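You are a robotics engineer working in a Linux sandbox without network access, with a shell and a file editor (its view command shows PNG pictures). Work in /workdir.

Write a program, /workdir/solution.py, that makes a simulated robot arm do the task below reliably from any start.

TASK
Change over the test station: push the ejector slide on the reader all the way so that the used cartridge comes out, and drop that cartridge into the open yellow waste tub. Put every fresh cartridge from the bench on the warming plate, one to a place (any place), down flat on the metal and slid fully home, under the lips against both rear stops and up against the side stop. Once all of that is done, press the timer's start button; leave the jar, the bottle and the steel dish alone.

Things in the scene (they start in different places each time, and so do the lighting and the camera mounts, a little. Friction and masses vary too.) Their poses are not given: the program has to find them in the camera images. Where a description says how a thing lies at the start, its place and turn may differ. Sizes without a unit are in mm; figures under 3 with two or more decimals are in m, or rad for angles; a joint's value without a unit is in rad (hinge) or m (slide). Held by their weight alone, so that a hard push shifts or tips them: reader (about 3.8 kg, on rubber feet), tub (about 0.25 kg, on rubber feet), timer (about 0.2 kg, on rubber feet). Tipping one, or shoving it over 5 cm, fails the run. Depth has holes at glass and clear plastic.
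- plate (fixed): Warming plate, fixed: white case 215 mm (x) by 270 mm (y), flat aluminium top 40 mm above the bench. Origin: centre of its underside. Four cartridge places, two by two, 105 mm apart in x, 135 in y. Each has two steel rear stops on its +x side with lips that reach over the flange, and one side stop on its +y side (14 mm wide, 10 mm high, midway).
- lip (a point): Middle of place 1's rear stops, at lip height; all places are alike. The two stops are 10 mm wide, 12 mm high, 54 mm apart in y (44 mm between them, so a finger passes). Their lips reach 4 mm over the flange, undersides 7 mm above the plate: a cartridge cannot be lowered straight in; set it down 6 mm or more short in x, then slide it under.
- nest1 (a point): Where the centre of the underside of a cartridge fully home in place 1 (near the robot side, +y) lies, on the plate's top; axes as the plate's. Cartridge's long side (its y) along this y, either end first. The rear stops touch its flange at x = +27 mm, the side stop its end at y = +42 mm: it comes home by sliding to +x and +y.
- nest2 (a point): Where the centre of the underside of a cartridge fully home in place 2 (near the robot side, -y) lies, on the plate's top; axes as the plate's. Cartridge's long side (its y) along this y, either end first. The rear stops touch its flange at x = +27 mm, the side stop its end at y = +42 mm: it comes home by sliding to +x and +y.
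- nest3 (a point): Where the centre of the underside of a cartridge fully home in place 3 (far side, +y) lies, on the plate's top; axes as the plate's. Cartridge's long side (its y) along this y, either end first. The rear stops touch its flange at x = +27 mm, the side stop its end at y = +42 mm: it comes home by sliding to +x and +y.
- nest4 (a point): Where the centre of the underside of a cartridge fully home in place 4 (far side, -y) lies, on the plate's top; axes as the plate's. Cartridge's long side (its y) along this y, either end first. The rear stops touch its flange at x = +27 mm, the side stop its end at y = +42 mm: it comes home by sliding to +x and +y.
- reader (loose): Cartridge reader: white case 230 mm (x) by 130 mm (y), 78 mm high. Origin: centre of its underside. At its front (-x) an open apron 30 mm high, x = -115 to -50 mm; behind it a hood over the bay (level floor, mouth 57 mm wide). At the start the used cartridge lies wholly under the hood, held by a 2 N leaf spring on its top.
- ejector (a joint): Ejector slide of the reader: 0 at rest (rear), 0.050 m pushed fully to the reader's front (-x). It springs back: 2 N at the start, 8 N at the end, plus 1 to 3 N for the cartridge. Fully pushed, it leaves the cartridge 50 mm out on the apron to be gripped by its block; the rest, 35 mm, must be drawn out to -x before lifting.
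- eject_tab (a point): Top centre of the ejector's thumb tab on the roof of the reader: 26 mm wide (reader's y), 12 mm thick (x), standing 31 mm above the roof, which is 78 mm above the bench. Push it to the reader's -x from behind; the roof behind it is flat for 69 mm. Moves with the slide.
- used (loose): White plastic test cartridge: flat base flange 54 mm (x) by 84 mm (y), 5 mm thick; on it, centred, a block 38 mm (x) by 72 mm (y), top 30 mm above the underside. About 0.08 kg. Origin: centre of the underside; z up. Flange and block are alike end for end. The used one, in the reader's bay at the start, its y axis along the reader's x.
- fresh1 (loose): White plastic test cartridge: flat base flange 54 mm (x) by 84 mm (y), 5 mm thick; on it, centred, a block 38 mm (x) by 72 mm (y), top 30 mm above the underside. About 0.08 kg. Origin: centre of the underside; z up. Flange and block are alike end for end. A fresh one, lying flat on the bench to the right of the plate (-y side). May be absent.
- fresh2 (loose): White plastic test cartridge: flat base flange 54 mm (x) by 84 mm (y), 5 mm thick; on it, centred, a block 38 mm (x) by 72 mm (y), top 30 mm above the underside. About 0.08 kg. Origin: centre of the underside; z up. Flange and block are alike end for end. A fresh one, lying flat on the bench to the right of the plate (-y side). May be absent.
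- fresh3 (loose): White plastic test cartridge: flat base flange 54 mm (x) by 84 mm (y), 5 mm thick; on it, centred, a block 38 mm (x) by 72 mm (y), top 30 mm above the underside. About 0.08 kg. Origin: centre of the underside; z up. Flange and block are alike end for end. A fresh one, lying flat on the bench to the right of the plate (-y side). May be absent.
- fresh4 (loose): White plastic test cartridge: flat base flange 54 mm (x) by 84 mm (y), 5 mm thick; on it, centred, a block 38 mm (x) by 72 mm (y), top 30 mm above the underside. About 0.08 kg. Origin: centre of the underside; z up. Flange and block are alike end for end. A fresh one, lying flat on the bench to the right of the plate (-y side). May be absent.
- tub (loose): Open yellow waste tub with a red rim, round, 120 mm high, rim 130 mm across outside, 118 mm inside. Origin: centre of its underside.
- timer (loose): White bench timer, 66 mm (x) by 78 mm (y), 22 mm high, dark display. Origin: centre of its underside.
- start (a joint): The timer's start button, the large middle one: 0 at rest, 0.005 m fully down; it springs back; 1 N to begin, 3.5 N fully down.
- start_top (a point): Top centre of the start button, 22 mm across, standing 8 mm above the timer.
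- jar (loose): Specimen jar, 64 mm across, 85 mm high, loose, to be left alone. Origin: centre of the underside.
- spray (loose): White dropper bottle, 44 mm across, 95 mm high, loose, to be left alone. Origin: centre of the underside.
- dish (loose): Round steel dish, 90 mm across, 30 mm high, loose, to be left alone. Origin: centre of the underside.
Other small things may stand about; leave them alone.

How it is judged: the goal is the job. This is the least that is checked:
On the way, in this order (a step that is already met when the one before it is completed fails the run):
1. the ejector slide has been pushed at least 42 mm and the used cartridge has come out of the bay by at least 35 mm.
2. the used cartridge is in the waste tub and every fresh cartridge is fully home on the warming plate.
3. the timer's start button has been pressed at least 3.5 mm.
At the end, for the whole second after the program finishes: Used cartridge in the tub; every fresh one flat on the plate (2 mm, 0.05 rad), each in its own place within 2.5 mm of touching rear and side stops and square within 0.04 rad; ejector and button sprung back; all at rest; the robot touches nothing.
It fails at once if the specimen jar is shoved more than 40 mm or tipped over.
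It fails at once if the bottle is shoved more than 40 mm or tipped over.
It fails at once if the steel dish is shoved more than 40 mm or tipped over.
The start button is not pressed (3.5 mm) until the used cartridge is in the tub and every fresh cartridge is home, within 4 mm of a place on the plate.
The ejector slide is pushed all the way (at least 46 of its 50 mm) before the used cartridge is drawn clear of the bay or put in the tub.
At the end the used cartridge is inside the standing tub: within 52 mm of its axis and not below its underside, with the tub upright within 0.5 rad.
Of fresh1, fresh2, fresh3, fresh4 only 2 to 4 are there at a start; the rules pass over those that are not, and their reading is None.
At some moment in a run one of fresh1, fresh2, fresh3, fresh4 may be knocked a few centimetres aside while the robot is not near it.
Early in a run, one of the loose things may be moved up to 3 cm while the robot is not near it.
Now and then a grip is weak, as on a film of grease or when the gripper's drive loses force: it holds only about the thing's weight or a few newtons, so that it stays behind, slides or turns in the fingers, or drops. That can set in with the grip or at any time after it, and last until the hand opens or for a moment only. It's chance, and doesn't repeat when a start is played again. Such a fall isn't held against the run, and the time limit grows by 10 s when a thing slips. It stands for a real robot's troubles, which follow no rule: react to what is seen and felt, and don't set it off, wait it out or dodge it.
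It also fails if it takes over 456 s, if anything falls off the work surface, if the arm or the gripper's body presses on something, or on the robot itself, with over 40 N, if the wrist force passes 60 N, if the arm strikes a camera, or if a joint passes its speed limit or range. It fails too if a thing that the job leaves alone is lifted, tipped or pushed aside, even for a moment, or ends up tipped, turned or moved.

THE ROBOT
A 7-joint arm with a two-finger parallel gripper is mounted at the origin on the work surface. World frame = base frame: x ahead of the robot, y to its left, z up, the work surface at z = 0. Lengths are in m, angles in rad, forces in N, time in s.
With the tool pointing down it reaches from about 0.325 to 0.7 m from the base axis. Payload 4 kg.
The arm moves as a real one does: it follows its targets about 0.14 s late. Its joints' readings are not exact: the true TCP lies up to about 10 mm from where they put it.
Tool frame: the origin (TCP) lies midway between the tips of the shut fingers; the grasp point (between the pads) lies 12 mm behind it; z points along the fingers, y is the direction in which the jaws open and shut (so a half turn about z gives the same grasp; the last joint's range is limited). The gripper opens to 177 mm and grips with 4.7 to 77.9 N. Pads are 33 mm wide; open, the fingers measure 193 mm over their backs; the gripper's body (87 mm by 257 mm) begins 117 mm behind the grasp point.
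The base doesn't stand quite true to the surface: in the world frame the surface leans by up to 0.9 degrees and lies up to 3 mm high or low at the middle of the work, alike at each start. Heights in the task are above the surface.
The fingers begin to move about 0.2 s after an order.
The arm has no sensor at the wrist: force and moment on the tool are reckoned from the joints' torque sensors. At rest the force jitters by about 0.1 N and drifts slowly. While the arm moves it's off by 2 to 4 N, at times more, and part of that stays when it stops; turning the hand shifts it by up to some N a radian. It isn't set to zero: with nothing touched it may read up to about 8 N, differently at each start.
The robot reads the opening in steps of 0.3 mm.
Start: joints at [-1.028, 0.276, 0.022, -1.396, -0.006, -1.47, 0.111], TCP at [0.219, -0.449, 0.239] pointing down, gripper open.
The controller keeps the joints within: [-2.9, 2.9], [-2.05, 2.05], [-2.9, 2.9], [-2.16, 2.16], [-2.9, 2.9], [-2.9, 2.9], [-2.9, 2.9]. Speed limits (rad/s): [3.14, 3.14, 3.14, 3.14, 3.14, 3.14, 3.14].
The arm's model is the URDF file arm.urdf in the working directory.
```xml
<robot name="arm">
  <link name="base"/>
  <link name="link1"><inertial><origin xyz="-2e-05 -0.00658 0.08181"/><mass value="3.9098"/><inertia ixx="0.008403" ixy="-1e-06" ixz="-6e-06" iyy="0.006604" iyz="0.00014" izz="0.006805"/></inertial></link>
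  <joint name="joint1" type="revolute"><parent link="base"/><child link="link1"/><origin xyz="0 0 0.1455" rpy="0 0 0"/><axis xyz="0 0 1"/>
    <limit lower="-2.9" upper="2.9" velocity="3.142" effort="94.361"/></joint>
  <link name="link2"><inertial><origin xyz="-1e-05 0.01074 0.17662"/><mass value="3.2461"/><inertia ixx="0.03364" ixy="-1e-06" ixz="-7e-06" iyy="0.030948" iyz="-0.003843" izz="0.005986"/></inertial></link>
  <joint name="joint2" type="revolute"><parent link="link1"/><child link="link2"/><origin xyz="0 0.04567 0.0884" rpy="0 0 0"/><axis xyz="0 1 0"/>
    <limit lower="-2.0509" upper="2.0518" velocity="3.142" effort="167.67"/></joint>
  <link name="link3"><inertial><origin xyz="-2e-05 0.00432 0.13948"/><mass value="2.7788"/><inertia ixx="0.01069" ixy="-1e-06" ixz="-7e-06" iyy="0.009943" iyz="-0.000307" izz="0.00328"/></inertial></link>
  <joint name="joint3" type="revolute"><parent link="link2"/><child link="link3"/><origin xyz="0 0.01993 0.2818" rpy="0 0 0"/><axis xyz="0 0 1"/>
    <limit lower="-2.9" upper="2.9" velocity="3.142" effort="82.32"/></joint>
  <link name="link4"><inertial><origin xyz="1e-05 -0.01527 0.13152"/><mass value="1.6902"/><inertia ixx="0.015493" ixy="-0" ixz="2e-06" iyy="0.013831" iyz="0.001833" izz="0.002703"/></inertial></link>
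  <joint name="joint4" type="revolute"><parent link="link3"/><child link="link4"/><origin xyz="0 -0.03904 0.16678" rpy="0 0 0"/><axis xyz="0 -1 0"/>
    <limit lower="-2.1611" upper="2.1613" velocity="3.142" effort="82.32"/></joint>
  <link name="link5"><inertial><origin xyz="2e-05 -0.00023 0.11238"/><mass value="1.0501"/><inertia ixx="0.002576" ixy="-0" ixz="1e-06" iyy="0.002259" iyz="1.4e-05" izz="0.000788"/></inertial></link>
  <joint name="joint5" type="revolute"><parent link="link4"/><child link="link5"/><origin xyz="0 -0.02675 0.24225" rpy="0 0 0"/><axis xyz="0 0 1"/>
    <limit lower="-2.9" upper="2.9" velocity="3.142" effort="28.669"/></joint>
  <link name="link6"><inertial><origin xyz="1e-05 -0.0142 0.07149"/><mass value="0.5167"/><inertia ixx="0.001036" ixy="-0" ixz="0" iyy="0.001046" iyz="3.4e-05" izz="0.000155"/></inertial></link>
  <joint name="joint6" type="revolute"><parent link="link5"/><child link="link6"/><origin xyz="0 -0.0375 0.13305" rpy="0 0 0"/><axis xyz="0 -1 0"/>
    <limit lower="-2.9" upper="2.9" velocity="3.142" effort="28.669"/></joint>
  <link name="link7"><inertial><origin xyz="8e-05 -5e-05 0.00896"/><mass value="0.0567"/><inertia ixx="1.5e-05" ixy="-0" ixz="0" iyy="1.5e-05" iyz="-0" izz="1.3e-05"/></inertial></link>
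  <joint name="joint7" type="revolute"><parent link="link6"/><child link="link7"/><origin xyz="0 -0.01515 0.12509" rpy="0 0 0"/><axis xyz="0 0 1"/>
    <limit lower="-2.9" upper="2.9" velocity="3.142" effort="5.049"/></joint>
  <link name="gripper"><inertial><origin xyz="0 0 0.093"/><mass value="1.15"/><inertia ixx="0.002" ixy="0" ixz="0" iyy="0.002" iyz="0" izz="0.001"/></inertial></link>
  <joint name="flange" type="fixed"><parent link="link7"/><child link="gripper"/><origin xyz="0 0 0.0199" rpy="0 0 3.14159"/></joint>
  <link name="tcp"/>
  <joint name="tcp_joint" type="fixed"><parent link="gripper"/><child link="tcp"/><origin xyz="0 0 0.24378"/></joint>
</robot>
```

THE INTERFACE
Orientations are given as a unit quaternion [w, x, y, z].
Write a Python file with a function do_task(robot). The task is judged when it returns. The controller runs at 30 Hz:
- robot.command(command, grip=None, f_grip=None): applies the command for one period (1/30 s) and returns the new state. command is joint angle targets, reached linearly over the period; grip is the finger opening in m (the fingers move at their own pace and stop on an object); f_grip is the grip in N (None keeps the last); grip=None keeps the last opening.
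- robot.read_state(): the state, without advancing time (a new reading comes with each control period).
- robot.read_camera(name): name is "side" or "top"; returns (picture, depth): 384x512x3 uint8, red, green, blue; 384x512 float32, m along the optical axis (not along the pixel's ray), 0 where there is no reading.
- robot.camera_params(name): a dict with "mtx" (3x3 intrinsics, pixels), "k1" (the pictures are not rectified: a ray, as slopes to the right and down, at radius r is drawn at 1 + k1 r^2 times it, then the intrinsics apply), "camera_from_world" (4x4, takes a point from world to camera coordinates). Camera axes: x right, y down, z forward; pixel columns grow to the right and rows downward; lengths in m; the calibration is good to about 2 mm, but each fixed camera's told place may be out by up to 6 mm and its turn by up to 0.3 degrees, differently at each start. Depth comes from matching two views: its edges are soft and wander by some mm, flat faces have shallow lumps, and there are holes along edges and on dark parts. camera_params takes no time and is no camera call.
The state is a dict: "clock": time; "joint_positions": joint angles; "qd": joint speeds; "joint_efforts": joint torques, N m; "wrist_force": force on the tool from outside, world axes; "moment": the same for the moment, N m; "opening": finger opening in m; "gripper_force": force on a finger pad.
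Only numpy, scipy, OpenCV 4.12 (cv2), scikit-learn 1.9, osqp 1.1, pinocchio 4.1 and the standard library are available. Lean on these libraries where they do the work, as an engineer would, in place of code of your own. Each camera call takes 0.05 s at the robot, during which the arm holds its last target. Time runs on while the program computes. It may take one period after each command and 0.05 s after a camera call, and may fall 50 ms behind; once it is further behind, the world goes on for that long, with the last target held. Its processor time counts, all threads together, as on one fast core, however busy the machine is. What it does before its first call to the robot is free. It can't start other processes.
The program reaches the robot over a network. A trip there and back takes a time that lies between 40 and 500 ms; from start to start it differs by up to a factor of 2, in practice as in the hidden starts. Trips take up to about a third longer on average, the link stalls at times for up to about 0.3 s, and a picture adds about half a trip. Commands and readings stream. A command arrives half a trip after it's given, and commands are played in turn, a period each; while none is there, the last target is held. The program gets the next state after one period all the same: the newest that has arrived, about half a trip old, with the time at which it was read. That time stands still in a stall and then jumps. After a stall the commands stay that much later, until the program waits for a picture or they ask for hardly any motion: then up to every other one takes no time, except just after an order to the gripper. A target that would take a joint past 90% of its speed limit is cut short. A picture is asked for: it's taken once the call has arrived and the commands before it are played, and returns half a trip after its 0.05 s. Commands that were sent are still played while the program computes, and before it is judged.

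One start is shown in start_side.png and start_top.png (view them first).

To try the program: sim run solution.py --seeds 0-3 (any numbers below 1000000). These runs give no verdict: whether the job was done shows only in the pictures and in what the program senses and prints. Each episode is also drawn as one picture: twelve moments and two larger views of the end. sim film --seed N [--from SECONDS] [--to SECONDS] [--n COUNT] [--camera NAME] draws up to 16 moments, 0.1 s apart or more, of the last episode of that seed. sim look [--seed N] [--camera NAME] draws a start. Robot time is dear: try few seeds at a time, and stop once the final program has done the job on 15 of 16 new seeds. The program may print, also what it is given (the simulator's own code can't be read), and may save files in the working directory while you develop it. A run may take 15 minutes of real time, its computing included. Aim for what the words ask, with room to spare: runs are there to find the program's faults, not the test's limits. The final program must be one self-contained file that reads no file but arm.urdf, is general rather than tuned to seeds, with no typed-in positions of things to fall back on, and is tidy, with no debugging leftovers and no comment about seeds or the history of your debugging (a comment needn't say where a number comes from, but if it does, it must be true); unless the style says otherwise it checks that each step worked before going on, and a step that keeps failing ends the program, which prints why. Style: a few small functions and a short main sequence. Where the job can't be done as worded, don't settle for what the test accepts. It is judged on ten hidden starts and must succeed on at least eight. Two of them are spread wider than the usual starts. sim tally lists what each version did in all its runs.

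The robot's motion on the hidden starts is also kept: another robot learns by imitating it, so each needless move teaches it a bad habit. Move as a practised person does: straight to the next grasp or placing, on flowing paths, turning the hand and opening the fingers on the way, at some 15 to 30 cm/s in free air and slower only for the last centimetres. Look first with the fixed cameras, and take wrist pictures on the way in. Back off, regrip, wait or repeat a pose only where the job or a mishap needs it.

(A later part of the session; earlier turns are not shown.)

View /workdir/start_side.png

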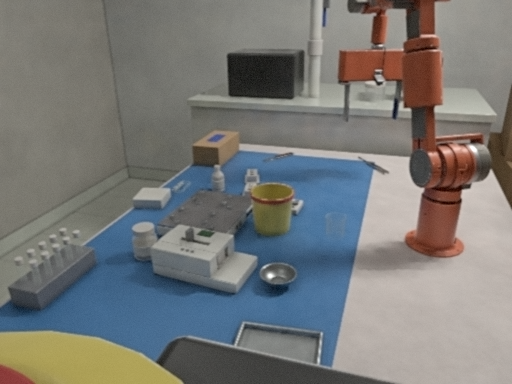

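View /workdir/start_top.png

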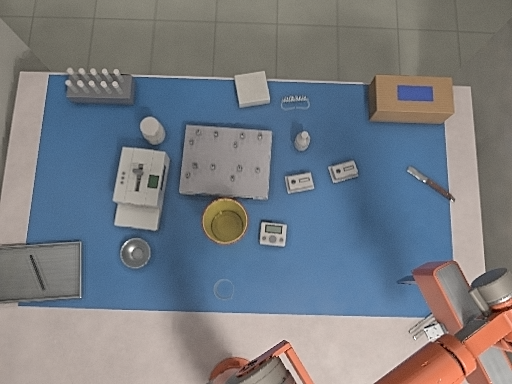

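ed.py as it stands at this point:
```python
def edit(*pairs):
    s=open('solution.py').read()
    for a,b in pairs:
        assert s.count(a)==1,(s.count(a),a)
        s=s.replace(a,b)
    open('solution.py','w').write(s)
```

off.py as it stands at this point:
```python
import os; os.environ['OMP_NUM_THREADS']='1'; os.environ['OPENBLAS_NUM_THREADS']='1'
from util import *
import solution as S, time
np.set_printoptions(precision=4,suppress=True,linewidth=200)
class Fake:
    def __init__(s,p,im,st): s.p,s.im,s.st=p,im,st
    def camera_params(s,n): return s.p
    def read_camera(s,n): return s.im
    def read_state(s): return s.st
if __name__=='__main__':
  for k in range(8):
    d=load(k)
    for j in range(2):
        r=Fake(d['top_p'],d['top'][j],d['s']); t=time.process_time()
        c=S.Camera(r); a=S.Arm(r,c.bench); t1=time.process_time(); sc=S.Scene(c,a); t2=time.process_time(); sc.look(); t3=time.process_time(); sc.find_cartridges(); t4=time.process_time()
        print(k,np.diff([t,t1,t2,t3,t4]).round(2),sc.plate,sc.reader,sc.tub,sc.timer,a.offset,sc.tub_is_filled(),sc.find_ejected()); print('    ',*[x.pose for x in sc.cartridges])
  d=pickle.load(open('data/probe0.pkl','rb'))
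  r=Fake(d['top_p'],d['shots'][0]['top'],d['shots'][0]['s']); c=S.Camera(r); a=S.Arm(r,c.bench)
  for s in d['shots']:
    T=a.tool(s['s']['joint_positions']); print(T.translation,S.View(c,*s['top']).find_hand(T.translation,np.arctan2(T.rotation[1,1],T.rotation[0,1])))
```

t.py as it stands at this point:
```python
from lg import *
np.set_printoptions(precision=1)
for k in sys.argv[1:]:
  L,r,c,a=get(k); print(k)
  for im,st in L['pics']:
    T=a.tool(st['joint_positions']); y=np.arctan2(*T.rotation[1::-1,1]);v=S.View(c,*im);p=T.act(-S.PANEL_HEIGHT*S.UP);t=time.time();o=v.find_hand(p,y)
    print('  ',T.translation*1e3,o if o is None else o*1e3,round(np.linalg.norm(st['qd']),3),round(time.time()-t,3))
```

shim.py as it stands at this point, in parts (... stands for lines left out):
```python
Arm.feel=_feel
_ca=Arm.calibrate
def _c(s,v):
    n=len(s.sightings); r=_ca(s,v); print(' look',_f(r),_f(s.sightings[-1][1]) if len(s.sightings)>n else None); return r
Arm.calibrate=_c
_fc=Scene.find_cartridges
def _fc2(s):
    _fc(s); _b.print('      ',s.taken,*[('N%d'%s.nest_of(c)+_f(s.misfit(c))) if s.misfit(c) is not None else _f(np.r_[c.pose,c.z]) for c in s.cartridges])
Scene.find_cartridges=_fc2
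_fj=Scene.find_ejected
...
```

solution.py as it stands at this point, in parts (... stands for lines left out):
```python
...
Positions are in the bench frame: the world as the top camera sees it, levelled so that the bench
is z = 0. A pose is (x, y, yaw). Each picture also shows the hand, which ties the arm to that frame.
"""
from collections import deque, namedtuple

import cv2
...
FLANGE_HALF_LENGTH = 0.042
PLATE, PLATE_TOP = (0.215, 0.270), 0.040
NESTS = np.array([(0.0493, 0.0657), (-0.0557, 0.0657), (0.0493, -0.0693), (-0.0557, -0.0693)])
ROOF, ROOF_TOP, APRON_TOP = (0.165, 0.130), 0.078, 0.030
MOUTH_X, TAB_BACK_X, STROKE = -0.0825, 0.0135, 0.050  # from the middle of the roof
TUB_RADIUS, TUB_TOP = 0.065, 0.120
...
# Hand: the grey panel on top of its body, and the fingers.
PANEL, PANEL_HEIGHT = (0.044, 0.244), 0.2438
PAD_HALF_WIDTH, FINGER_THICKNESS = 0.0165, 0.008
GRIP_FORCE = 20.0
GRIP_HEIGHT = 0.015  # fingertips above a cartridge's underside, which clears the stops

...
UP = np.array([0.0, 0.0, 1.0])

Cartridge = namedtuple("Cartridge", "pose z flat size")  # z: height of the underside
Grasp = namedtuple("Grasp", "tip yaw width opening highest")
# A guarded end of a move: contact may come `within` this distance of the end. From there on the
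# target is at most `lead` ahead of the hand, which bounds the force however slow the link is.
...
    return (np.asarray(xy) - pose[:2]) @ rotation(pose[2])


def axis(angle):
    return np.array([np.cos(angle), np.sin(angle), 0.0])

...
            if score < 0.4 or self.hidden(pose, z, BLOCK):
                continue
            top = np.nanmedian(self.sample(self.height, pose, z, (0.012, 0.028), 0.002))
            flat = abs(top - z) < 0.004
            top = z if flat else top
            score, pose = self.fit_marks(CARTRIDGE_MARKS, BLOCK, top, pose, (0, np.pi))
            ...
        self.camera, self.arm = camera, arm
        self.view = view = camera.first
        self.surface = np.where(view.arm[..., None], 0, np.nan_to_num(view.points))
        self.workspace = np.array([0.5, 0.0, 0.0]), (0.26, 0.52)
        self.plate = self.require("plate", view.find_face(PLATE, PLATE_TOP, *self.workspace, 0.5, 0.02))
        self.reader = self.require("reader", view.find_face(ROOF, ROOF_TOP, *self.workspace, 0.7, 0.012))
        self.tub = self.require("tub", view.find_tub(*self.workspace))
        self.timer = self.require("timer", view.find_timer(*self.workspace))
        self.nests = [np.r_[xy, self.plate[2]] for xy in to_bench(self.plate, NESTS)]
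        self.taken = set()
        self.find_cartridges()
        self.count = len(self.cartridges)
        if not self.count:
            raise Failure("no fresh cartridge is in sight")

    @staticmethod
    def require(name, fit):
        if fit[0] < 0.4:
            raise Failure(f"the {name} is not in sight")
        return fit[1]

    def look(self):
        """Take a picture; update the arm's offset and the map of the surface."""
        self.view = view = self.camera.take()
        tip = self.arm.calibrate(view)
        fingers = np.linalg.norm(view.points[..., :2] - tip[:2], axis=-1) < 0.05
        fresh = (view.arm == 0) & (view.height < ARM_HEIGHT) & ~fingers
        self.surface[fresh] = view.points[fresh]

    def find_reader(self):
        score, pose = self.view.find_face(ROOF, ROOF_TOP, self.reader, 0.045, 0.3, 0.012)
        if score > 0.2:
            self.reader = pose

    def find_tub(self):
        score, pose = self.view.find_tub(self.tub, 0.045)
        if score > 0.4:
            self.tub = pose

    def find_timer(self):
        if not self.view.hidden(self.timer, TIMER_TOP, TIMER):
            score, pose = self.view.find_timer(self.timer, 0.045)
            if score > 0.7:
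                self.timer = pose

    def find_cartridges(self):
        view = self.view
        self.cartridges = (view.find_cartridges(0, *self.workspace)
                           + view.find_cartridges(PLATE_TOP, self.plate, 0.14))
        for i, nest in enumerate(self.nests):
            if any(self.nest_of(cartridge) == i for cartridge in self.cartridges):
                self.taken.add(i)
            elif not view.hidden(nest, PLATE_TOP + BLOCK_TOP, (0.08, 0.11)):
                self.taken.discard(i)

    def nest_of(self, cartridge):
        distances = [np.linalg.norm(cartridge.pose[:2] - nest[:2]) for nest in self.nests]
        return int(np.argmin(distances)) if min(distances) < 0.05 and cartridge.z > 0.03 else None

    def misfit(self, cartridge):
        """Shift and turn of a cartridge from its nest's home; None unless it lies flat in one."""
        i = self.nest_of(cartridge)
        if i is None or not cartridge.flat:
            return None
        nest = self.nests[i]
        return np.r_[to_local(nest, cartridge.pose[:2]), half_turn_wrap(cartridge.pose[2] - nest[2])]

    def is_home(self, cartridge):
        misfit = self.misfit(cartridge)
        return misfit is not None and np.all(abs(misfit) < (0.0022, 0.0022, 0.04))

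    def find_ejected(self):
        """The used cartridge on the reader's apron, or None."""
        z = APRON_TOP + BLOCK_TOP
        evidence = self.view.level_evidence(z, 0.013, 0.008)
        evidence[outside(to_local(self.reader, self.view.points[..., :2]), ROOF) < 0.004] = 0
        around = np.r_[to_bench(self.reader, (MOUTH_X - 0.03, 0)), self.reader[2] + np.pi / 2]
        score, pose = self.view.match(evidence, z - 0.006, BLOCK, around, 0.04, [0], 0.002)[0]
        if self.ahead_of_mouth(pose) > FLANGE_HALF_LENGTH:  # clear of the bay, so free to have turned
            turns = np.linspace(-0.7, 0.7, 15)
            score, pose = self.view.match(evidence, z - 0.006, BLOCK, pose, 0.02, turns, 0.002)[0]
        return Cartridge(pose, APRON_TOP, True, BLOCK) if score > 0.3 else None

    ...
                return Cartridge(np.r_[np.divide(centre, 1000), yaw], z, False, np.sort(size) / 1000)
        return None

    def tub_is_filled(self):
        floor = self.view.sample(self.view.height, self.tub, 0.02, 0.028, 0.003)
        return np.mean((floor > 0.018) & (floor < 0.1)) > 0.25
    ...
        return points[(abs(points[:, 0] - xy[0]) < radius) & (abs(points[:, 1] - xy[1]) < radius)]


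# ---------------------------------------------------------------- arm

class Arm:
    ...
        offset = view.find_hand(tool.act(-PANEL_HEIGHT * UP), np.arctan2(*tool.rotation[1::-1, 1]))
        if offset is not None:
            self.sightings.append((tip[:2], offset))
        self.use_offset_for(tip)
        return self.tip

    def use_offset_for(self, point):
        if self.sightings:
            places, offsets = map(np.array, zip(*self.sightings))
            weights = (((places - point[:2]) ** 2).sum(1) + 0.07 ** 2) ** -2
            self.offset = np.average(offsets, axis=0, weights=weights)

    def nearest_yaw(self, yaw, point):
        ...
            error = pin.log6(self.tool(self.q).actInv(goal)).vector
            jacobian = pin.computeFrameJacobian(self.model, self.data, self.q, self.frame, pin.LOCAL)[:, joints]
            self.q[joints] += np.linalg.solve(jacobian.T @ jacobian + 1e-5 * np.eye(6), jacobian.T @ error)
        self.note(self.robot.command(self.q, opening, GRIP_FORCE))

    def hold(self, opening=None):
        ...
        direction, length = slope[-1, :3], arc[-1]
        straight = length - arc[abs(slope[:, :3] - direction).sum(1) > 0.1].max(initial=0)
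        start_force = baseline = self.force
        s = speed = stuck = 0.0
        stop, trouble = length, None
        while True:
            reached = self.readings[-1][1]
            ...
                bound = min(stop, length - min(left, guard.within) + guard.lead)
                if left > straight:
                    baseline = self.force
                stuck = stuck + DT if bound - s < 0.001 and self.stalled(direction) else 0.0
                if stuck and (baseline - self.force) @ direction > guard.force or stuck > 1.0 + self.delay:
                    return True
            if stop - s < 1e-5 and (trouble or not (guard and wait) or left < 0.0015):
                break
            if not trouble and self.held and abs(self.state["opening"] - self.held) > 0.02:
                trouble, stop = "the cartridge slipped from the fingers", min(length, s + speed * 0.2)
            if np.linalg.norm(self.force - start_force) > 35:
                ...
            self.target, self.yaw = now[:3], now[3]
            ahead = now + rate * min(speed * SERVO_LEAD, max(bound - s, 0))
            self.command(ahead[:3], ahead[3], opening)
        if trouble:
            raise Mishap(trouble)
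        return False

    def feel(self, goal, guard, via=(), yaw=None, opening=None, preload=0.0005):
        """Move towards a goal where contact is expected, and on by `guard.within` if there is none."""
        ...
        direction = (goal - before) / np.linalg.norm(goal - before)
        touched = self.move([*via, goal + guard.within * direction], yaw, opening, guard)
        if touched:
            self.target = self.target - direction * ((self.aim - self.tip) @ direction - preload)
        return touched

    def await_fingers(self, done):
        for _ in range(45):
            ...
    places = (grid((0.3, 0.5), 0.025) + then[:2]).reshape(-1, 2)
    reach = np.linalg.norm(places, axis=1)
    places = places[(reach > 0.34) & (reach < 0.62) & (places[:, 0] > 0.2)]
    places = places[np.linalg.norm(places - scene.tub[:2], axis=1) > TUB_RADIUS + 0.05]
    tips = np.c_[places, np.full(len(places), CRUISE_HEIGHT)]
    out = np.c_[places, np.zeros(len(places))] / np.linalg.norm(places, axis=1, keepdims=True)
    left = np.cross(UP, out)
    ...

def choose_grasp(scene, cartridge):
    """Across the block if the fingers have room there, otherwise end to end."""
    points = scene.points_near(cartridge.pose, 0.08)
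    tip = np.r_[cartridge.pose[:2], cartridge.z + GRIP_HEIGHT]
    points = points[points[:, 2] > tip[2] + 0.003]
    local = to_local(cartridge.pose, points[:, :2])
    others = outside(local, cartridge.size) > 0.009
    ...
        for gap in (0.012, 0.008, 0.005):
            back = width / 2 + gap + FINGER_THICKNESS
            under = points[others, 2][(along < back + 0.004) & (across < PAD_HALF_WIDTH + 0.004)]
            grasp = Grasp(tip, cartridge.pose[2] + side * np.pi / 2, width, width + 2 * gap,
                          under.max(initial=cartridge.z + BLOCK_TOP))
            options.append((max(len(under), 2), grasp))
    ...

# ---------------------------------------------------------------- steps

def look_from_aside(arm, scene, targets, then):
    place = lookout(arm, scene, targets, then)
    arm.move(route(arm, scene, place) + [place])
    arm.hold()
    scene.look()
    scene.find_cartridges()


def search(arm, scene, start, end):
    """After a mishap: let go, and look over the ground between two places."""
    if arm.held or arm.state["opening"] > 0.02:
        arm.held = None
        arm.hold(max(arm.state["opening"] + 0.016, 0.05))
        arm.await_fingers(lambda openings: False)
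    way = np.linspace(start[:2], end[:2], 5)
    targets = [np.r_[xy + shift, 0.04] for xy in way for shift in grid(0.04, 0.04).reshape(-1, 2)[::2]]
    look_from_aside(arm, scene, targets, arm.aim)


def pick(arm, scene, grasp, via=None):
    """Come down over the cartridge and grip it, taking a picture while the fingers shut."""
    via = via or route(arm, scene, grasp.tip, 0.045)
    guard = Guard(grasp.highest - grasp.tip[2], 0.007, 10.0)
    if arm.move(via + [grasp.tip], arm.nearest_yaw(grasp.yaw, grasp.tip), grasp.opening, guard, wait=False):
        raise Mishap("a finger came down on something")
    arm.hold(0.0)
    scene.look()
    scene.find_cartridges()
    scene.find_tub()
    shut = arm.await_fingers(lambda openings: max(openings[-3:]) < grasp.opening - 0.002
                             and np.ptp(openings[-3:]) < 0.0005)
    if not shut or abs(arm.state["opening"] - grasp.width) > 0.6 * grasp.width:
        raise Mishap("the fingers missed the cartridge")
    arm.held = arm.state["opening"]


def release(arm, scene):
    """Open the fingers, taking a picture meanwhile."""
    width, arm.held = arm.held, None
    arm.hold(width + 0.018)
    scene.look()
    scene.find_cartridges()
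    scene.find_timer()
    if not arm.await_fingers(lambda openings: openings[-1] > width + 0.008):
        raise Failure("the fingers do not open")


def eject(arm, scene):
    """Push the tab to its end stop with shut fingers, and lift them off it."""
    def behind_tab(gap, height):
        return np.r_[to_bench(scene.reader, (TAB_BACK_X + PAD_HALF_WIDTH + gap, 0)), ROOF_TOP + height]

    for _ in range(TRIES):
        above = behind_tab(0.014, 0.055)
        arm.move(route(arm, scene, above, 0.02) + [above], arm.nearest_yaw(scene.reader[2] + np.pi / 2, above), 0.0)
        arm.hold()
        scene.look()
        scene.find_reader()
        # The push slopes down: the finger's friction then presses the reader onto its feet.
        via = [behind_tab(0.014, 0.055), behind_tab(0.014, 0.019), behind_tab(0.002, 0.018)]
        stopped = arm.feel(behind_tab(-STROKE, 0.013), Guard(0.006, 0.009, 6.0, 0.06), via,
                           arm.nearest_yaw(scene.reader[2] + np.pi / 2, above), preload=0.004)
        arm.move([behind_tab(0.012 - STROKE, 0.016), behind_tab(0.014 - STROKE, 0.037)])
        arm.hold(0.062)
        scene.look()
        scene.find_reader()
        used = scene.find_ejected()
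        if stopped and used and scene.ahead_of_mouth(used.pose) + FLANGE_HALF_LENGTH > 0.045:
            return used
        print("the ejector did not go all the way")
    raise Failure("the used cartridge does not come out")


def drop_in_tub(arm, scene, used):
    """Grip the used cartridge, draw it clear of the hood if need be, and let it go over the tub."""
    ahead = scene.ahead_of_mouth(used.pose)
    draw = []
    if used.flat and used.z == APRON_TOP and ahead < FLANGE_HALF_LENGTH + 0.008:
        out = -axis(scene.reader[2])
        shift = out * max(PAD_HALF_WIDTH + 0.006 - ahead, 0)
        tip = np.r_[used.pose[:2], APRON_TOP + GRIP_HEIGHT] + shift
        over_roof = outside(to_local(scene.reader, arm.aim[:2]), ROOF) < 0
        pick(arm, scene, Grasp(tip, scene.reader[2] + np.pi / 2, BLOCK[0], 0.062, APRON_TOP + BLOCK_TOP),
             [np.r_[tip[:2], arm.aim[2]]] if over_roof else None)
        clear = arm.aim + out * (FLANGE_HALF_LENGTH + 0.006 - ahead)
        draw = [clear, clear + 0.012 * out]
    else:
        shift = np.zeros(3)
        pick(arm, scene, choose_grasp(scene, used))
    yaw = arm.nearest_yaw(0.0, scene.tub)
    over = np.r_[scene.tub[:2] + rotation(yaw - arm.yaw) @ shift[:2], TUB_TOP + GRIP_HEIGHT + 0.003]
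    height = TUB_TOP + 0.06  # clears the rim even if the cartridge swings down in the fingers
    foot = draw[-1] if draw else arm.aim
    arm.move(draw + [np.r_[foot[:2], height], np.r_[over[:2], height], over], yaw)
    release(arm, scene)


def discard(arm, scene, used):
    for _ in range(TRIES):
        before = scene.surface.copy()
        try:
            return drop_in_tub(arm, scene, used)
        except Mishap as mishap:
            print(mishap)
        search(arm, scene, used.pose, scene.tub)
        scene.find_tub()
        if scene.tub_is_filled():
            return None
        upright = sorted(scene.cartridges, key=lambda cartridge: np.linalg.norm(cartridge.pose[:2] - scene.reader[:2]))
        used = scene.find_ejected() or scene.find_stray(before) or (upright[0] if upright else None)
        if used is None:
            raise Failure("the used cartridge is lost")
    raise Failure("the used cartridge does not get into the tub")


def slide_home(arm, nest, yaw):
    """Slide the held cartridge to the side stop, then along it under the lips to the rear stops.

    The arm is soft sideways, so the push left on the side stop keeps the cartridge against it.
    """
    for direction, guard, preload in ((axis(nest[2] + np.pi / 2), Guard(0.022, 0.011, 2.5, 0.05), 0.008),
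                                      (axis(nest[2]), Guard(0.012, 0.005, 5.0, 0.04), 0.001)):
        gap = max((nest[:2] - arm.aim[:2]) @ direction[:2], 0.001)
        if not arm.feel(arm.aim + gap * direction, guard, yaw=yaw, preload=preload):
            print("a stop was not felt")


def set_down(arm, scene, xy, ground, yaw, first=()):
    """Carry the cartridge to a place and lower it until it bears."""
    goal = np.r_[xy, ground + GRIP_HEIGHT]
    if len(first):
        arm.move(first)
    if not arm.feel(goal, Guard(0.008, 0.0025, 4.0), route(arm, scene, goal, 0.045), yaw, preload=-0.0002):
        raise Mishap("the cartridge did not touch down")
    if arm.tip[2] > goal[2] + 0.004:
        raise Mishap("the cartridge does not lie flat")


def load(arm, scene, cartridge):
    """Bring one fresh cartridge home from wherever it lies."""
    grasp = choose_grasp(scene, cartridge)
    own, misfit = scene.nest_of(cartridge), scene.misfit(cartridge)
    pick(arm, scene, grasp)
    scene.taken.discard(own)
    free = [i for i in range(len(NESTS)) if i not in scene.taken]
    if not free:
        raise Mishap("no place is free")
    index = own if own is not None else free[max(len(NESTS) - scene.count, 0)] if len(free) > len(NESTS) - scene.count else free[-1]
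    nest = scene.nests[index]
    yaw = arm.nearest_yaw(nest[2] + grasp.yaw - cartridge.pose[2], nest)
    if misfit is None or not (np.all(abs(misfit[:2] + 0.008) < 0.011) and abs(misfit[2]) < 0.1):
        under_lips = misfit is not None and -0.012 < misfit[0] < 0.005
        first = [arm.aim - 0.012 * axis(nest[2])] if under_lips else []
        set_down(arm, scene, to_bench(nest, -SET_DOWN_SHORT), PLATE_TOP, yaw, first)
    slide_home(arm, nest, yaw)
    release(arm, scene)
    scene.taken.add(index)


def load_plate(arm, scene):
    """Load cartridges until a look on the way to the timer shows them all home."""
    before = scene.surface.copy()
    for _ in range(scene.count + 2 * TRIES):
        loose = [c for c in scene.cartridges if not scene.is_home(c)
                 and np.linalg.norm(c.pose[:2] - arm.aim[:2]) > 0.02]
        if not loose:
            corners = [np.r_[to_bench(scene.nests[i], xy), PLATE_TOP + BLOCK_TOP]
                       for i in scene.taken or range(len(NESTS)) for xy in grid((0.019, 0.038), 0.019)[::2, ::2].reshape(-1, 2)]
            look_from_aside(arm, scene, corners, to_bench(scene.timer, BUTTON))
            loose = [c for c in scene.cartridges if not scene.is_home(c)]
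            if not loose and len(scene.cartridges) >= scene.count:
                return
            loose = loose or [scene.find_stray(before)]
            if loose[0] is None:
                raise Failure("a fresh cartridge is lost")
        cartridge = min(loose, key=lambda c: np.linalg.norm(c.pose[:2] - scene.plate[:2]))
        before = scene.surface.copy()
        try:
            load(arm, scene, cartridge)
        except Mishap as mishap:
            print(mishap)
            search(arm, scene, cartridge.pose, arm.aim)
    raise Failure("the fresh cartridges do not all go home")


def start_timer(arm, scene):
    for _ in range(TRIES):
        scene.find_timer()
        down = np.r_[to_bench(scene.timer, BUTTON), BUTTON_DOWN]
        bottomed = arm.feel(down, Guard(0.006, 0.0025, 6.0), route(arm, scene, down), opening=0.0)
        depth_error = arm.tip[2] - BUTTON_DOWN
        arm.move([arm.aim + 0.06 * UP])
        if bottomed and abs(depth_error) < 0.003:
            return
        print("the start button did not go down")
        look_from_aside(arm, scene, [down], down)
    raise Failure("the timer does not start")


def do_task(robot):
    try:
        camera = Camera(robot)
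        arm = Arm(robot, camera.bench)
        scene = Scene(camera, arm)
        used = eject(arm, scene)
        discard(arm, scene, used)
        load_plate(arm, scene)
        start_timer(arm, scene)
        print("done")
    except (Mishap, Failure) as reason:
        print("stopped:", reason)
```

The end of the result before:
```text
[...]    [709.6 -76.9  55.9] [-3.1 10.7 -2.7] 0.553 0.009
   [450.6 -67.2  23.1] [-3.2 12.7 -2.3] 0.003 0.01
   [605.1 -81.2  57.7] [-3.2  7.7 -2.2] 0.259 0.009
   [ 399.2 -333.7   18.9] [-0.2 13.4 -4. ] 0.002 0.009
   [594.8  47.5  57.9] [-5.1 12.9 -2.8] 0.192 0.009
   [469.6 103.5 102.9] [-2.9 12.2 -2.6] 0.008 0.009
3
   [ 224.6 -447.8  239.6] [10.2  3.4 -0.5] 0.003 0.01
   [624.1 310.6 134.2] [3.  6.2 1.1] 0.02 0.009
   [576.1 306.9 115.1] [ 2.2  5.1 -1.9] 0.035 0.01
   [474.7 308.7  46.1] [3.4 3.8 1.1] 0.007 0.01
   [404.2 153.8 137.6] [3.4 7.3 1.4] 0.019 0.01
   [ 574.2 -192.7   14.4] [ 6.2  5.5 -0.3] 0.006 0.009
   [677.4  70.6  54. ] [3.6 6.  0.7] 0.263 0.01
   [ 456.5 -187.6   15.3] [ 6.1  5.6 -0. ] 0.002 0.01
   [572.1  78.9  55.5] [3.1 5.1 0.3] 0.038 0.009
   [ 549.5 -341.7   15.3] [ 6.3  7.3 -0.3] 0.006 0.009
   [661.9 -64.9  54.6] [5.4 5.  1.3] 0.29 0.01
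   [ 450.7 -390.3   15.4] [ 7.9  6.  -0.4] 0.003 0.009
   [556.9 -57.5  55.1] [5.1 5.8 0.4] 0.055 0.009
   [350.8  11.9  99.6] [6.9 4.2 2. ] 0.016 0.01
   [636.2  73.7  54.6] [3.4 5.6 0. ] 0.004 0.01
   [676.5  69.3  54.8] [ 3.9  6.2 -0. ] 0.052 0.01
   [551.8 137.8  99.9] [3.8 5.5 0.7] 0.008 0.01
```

```bash
cd /workdir; python - <<'E'
from ed import edit
s=open('solution.py').read()
cut=lambda a,b: s[s.index(a):s.index(b)]
edit(
(cut("        self.nests = [np.r_","    def nest_of"),'''        self.nests = [np.r_[xy, self.plate[2]] for xy in to_bench(self.plate, NESTS)]
        self.taken, self.seatings, self.discarded = set(), Counter(), False
        self.find_cartridges()
        self.count = len(self.cartridges)
        if not self.count:
            raise Failure("no fresh cartridge is in sight")

    @staticmethod
    def require(name, fit):
        if fit[0] < 0.35:
            raise Failure(f"the {name} is not in sight")
        return fit[1]

    def look(self):
        """Take a picture and update the arm's offset and all that the picture shows."""
        self.view = view = self.camera.take()
        self.arm.calibrate(view)
        fingers = np.linalg.norm(view.points[..., :2] - self.arm.tip[:2], axis=-1) < 0.05
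        shown = (view.arm == 0) & (view.height < ARM_HEIGHT) & ~fingers
        self.surface[shown] = view.points[shown]
        score, pose = view.find_tub(self.tub, 0.045)
        if score > 0.45:
            self.tub = pose
        if not view.hidden(self.timer, TIMER_TOP, TIMER):
            score, pose = view.find_timer(self.timer, 0.045)
            if score > 0.75:
                self.timer = pose
        floor = view.sample(view.height, self.tub, 0.02, 0.026, 0.003)
        if not view.hidden(self.tub, 0.02, (0.06, 0.06)):
            self.discarded = np.mean((floor > 0.018) & (floor < 0.1)) > 0.15
        self.find_cartridges()

    def find_reader(self):
        score, pose = self.view.find_face(ROOF, ROOF_TOP, self.reader, 0.045, 0.3, 0.012)
        if score > 0.2:
            self.reader = pose

    def find_cartridges(self):
        """List the upright cartridges in sight outside the tub, and note which nests are taken."""
        view = self.view
        found = view.find_cartridges(0, *WORKSPACE) + view.find_cartridges(PLATE_TOP, self.plate, 0.14)
        self.cartridges = [c for c in found if apart(c.pose, self.tub) > TUB_RADIUS]
        for i, nest in enumerate(self.nests):
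            if any(self.nest_of(cartridge) == i for cartridge in self.cartridges):
                self.taken.add(i)
            elif np.mean(view.sample(view.height, nest, PLATE_TOP, 0.04, 0.004) < PLATE_TOP + 0.018) > 0.9:
                self.taken.discard(i)

'''),
("        self.workspace = np.array([0.5, 0.0, 0.0]), (0.26, 0.52)\n",""),
(cut("    def nest_of","    def misfit"),'''    def nest_of(self, cartridge):
        """The nest in or by which a cartridge lies on the plate, or None."""
        distances = [apart(cartridge.pose, nest) for nest in self.nests]
        on_plate = abs(cartridge.z - PLATE_TOP) < 0.015
        return int(np.argmin(distances)) if on_plate and min(distances) < 0.05 else None

    def free_nest(self):
        """The next nest to fill: the farthest of those needed, so that nothing is carried over another."""
        free = [i for i in range(len(NESTS)) if i not in self.taken]
        if not free:
            raise Failure("no place on the plate is free")
        return free[-max(self.count - len(self.taken), 1):][0]

'''),
(cut("    def is_home","    def find_ejected"),'''    def is_home(self, cartridge):
        """One that was felt home twice gets more room: the gap then seen is the camera's error."""
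        misfit = self.misfit(cartridge)
        if misfit is None:
            return False
        gap = 0.0018 if self.seatings[self.nest_of(cartridge)] < 2 else 0.003
        return -gap < misfit[:2].min() and misfit[:2].max() < 0.003 and abs(misfit[2]) < 0.033

    def loose(self):
        """The cartridges in sight that are not home, those on or near the plate first."""
        loose = [cartridge for cartridge in self.cartridges if not self.is_home(cartridge)]
        return sorted(loose, key=lambda cartridge: apart(cartridge.pose, self.plate))

'''),
(cut("    def tub_is_filled","# ---------------------------------------------------------------- arm"),"\n"),
("    points = scene.points_near(cartridge.pose, 0.08)\n",""),
("    points = points[points[:, 2] > tip[2] + 0.003]","    points = scene.surface[scene.surface[..., 2] > tip[2] + 0.003]"),
("import deque,","import Counter, deque,"),
("TRIES = 5\n","TRIES = 5\nWORKSPACE = np.array([0.5, 0.0, 0.0]), (0.26, 0.52)  # middle and half size of the area searched\n"),
("def axis(angle):",'''def apart(a, b):
    return np.linalg.norm(a[:2] - b[:2])


def axis(angle):'''),
("abs(top - z) < 0.004","abs(top - z) < 0.0045"),
("        self.use_offset_for(tip)\n        return self.tip\n","        self.use_offset_for(tip)\n"),
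("            self.offset = np.average(offsets","            weights /= 1 + (np.linalg.norm(offsets - np.median(offsets, axis=0), axis=1) / 0.008) ** 4\n            self.offset = np.average(offsets"),
("        self.note(self.robot.command(self.q","        self.q = self.q.clip(self.model.lowerPositionLimit + 0.02, self.model.upperPositionLimit - 0.02)\n        self.note(self.robot.command(self.q"),
("        s = speed = stuck = 0.0\n        stop, trouble = length, None","        s = speed = 0.0\n        stop, trouble, free_at = length, None, self.state[\"clock\"]"),
('''                stuck = stuck + DT if bound - s < 0.001 and self.stalled(direction) else 0.0
                if stuck and (baseline - self.force) @ direction > guard.force or stuck > 1.0 + self.delay:
                    return True
''','''                if bound - s > 0.001 or not self.stalled(direction):
                    free_at = self.state["clock"]
                elif not trouble and ((baseline - self.force) @ direction > guard.force
                                      or self.state["clock"] - free_at > self.delay + 0.4):
                    return True
'''),
('''            if stop - s < 1e-5 and (trouble or not (guard and wait) or left < 0.0015):
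''','''            if trouble and bound - s < 0.001:
                raise Mishap(trouble)
            if length - s < 1e-5 and (not (guard and wait) or left < 0.0015):
'''),
('''left < 0.0015):
                break
''','''left < 0.0015):
                return False
'''),
('''        if trouble:
            raise Mishap(trouble)
        return False
''',''),
("            self.target = self.target - direction * ((self.aim - self.tip) @ direction - preload)\n        return touched\n",
'''            self.ease(direction, preload)
        return touched

    def ease(self, direction, preload):
        """Bring the target back to `preload` ahead of the hand."""
        self.target = self.target - direction * ((self.aim - self.tip) @ direction - preload)
'''),
("    places = places[np.linalg.norm(places - scene.tub[:2], axis=1) > TUB_RADIUS + 0.05]\n",
 "    tall = scene.surface[scene.surface[..., 2] > CRUISE_HEIGHT - 0.01]\n    places = places[cKDTree(tall[:, :2]).query(places)[0] > 0.06]\n"),
(s[s.index("def look_from_aside"):],'''def look_from_aside(arm, scene, targets, then):
    place = lookout(arm, scene, targets, then)
    if apart(place, arm.aim) > 0.002 or arm.aim[2] < place[2] - 0.002:
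        arm.move(route(arm, scene, place) + [place])
    scene.look()


def let_go(arm, by=0.018):
    width, arm.held = arm.state["opening"], None
    arm.hold(width + by)
    return lambda openings: openings[-1] > width + by / 2


def search(arm, scene, mishap, start, end):
    """After a mishap: let go, and look over the ground between two places."""
    print(mishap)
    arm.await_fingers(let_go(arm))
    way = np.linspace(start[:2], end[:2], 5)
    targets = [np.r_[xy + shift, 0.04] for xy in way for shift in grid(0.04, 0.04).reshape(-1, 2)[::2]]
    look_from_aside(arm, scene, targets, arm.aim)


def grip(arm):
    """Wait for the shutting fingers to come to rest on something."""
    at_rest = arm.await_fingers(lambda openings: np.ptp(openings[-3:]) < 0.0005 and arm.state["gripper_force"] > 0.2)
    if not at_rest or arm.state["opening"] < 0.015:
        raise Mishap("the fingers missed the cartridge")
    arm.held = arm.state["opening"]


def pick(arm, scene, grasp, via=None):
    """Come down over the cartridge and grip it, taking a picture while the fingers shut."""
    via = via or route(arm, scene, grasp.tip, 0.045)
    guard = Guard(grasp.highest - grasp.tip[2], 0.007, 10.0)
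    if arm.move(via + [grasp.tip], arm.nearest_yaw(grasp.yaw, grasp.tip), grasp.opening, guard, wait=False):
        raise Mishap("a finger came down on something")
    arm.hold(0.0)
    scene.look()
    grip(arm)


def release(arm, scene):
    """Open the fingers, taking a picture meanwhile."""
    opened = let_go(arm)
    scene.look()
    if not arm.await_fingers(opened):
        raise Failure("the fingers do not open")
    scene.cartridges = [c for c in scene.cartridges if apart(c.pose, arm.aim) > 0.035]


def eject(arm, scene):
    """Push the tab to its end stop with shut fingers, lift them off, and see the cartridge out."""
    def behind_tab(gap, height):
        return np.r_[to_bench(scene.reader, (TAB_BACK_X + PAD_HALF_WIDTH + gap, 0)), ROOF_TOP + height]

    def across():
        return arm.nearest_yaw(scene.reader[2] + np.pi / 2, scene.reader)

    for _ in range(TRIES):
        above = behind_tab(0.014, 0.055)
        arm.move(route(arm, scene, above, 0.02) + [above], across(), 0.0)
        scene.look()
        scene.find_reader()
        # The push slopes down, so that the fingers' friction presses the reader onto its feet.
        via = [behind_tab(0.014, 0.055), behind_tab(0.014, 0.021), behind_tab(0.002, 0.020)]
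        arm.feel(behind_tab(-STROKE, 0.012), Guard(0.009, 0.011, 6.0, 0.06), via, across(), preload=0.004)
        arm.move([behind_tab(0.012 - STROKE, 0.016), behind_tab(0.014 - STROKE, 0.037)])
        arm.hold(OPENING)
        scene.look()
        scene.find_reader()
        used = scene.find_ejected()
        if used and scene.ahead_of_mouth(used.pose) + FLANGE_HALF_LENGTH > STROKE - 0.003:
            return used
        print("the ejector did not go all the way")
    raise Failure("the used cartridge does not come out")


def drop_in_tub(arm, scene, used):
    """Grip the used cartridge, draw it clear of the hood if need be, and let it go over the tub."""
    ahead = scene.ahead_of_mouth(used.pose)
    if used.flat and used.z == APRON_TOP and ahead < FLANGE_HALF_LENGTH + 0.008:
        out = -axis(scene.reader[2])
        shift = out * max(PAD_HALF_WIDTH + 0.006 - ahead, 0)
        tip = np.r_[used.pose[:2], APRON_TOP + GRIP_HEIGHT] + shift
        over_roof = outside(to_local(scene.reader, arm.aim[:2]), ROOF) < 0 and arm.aim[2] > TAB_TOP
        pick(arm, scene, Grasp(tip, scene.reader[2] + np.pi / 2, OPENING, APRON_TOP + BLOCK_TOP),
             [np.r_[tip[:2], arm.aim[2]]] if over_roof else None)
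        clear = arm.aim + out * (FLANGE_HALF_LENGTH + 0.006 - ahead)
        draw = [clear, clear + 0.012 * out]
    else:
        shift, draw = np.zeros(3), []
        pick(arm, scene, choose_grasp(scene, used))
    yaw = arm.nearest_yaw(0.0, scene.tub)
    over = np.r_[scene.tub[:2] + rotation(yaw - arm.yaw) @ shift[:2], TUB_TOP + GRIP_HEIGHT + 0.003]
    height = TUB_TOP + 0.06  # clears the rim even if the cartridge swings down in the fingers
    foot = draw[-1] if draw else arm.aim
    arm.move(draw + [np.r_[foot[:2], height], np.r_[over[:2], height], over], yaw)
    release(arm, scene)


def discard(arm, scene, used):
    for _ in range(TRIES):
        before = scene.surface.copy()
        try:
            drop_in_tub(arm, scene, used)
            return
        except Mishap as mishap:
            search(arm, scene, mishap, used.pose, scene.tub)
        if scene.discarded:
            return
        scene.find_reader()
        fallen = [c for c in scene.cartridges if apart(c.pose, scene.reader) < apart(scene.tub, scene.reader) + 0.05
                  and len(scene.cartridges) > sum(apart(c.pose, f.pose) < 0.06 for f in scene.fresh) * len(scene.cartridges)]
        used = scene.find_ejected() or next(iter(fallen), None) or scene.find_stray(before)
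        if used is None:
            raise Failure("the used cartridge is lost")
    raise Failure("the used cartridge does not get into the tub")


def set_down(arm, scene, nest, yaw, level):
    """Carry the cartridge to just short of the nest and lower it until it bears on the plate."""
    goal = np.r_[to_bench(nest, -SET_DOWN_SHORT), PLATE_TOP + GRIP_HEIGHT]
    hang = 0.0 if level else 0.02
    high = goal + hang * UP
    guard = Guard(0.008 + hang, 0.0025, 4.0)
    if not arm.feel(high, guard, route(arm, scene, high, 0.045), yaw, preload=-0.0002):
        raise Mishap("the cartridge did not touch down")
    if arm.tip[2] > goal[2] + 0.004:
        print("the cartridge sits crooked in the fingers")
        arm.await_fingers(let_go(arm, 0.010))
        arm.move([goal], guard=Guard(arm.aim[2] - goal[2], 0.005, 6.0), wait=False)
        arm.hold(0.0)
        grip(arm)


def slide_home(arm, nest, yaw):
    """Slide the held cartridge to the side stop, then along it under the lips to the rear stops.

    The arm is soft sideways, so the push left on the side stop keeps the cartridge against it.
    """
    rear, side = axis(nest[2]), axis(nest[2] + np.pi / 2)
    felt = True
    for direction, guard, preload in ((side, Guard(0.022, 0.011, 2.5, 0.05), 0.008),
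                                      (rear, Guard(0.012, 0.0055, 3.0, 0.04), 0.001)):
        gap = max((nest[:2] - arm.aim[:2]) @ direction[:2], 0.001)
        felt &= arm.feel(arm.aim + gap * direction, guard, yaw=yaw, preload=preload)
    arm.ease(side, 0.002)
    return felt


def load(arm, scene, cartridge):
    """Bring one fresh cartridge home from wherever it lies."""
    grasp = choose_grasp(scene, cartridge)
    own, misfit = scene.nest_of(cartridge), scene.misfit(cartridge)
    pick(arm, scene, grasp)
    index = scene.free_nest() if own is None else own
    nest = scene.nests[index]
    yaw = arm.nearest_yaw(nest[2] + grasp.yaw - cartridge.pose[2], nest)
    can_slide = misfit is not None and np.all(abs(misfit + (0.008, 0.008, 0)) < (0.011, 0.011, 0.1))
    if not can_slide:
        if misfit is not None and -0.012 < misfit[0] < 0.005:  # it may reach under a lip
            arm.move([arm.aim - 0.012 * axis(nest[2])])
        set_down(arm, scene, nest, yaw, cartridge.flat)
    scene.seatings[index] += slide_home(arm, nest, yaw)
    release(arm, scene)
    scene.taken.add(index)


def check_plate(arm, scene):
    """Look at the filled nests, and at the tub if need be, from a place on the way to the timer."""
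    targets = [np.r_[to_bench(scene.nests[i], (x, y)), PLATE_TOP + BLOCK_TOP]
               for i in scene.taken or range(len(NESTS)) for x in (-0.019, 0.019) for y in (-0.036, 0, 0.036)]
    if not scene.discarded:
        targets += [np.r_[scene.tub[:2] + xy, 0.02] for xy in grid(0.03, 0.03).reshape(-1, 2)]
    look_from_aside(arm, scene, targets, to_bench(scene.timer, BUTTON))


def load_plate(arm, scene):
    """Load cartridges until a picture shows them all home."""
    before = scene.surface.copy()
    for _ in range(scene.count + 2 * TRIES):
        if not scene.loose():
            check_plate(arm, scene)
            if not scene.loose() and len(scene.cartridges) >= scene.count:
                return
        cartridge = next(iter(scene.loose()), None) or scene.find_stray(before)
        if cartridge is None:
            raise Failure("a fresh cartridge is lost")
        before = scene.surface.copy()
        try:
            load(arm, scene, cartridge)
        except Mishap as mishap:
            search(arm, scene, mishap, cartridge.pose, arm.aim)
            stray = scene.find_stray(before)
            scene.cartridges += [stray] if stray else []
    raise Failure("the fresh cartridges do not all go home")


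def start_timer(arm, scene):
    if not scene.discarded:
        raise Failure("the used cartridge is not in the tub")
    for _ in range(TRIES):
        down = np.r_[to_bench(scene.timer, BUTTON), BUTTON_DOWN]
        bottomed = arm.feel(down, Guard(0.006, 0.002, 5.0), route(arm, scene, down), opening=0.0)
        pressed = bottomed and abs(arm.tip[2] - BUTTON_DOWN) < 0.0035
        arm.move([arm.aim + 0.05 * UP])
        if pressed:
            return
        print("the start button did not go down")
        look_from_aside(arm, scene, [np.r_[scene.timer[:2] + xy, TIMER_TOP] for xy in grid(0.04, 0.04).reshape(-1, 2)], down)
    raise Failure("the timer does not start")


def do_task(robot):
    try:
        camera = Camera(robot)
        arm = Arm(robot, camera.bench)
        scene = Scene(camera, arm)
        used = eject(arm, scene)
        discard(arm, scene, used)
        load_plate(arm, scene)
        start_timer(arm, scene)
        scene.look()
        if scene.loose():  # knocked aside at the last moment
            load_plate(arm, scene)
        print("done")
    except (Mishap, Failure) as reason:
        print("stopped:", reason)
'''),
('"tip yaw width opening highest")','"tip yaw opening highest")  # highest: top of what is under the fingers'),
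("np.pi / 2, width, width + 2 * gap,","np.pi / 2, width + 2 * gap,"),
("ROOF, ROOF_TOP, APRON_TOP = (0.165, 0.130), 0.078, 0.030","ROOF, ROOF_TOP, APRON_TOP, TAB_TOP = (0.165, 0.130), 0.078, 0.030, 0.109"),
("GRIP_FORCE = 20.0","GRIP_FORCE, OPENING = 20.0, 0.062"),
)
edit(('''        fallen = [c for c in scene.cartridges if apart(c.pose, scene.reader) < apart(scene.tub, scene.reader) + 0.05
                  and len(scene.cartridges) > sum(apart(c.pose, f.pose) < 0.06 for f in scene.fresh) * len(scene.cartridges)]
''','''        fallen = [c for c in scene.cartridges if all(apart(c.pose, f.pose) > 0.06 for f in scene.fresh)]
'''),
("        self.count = len(self.cartridges)\n","        self.fresh, self.count = self.cartridges, len(self.cartridges)\n"))
s=open('solution.py').read().replace("*self.workspace","*WORKSPACE"); open('solution.py','w').write(s)
s=open('shim.py').read().replace("r=_ca(s,v); print(' look',_f(r),","r=_ca(s,v); print(' look',_f(s.tip),'%.2f'%s.delay,").replace("s.taken,*","s.taken,'T' if s.discarded else '',*").replace("_f(np.r_[c.pose,c.z])","_f(np.r_[c.pose[:2],c.z])")
open('shim.py','w').write(s)
E
cat > t.py <<'E'
from off import *
o=[]
for k in range(8):
    d=load(k); r=Fake(d['top_p'],d['top'][0],d['s']); c=S.Camera(r); a=S.Arm(r,c.bench); sc=S.Scene(c,a); v=sc.view; t=time.process_time(); sc.look(); print(time.process_time()-t,sc.count,sc.discarded,v.find_tub(sc.tub,.03)[0])
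    y=(v.green-v.blue)/(v.green+v.blue); y2=(v.red+v.green-2*v.blue)/(v.red+v.green+2*v.blue)
    o.append(np.vstack([v.sample(d['top'][0][0],sc.tub,.12,.1,.001)[...,::-1]]+[cv2.applyColorMap(np.clip(v.sample(q,sc.tub,.12,.1,.001)*400+100,0,255).astype(np.uint8),cv2.COLORMAP_TURBO) for q in (y,y2)]))
cv2.imwrite('a.png',np.hstack(o))
E
python t.py
```

View /workdir/a.png

```text
0.090135156 4 False 0.7142663
0.09769174799999991 2 False 0.6951894
0.115167201 4 False 0.67926407
0.10133748799999998 4 False 0.66700625
0.09009798899999999 3 False 0.66642284
0.09183747199999992 2 False 0.66684103
0.10393956699999984 3 False 0.47907808
0.09626536100000038 3 False 0.6672393
```

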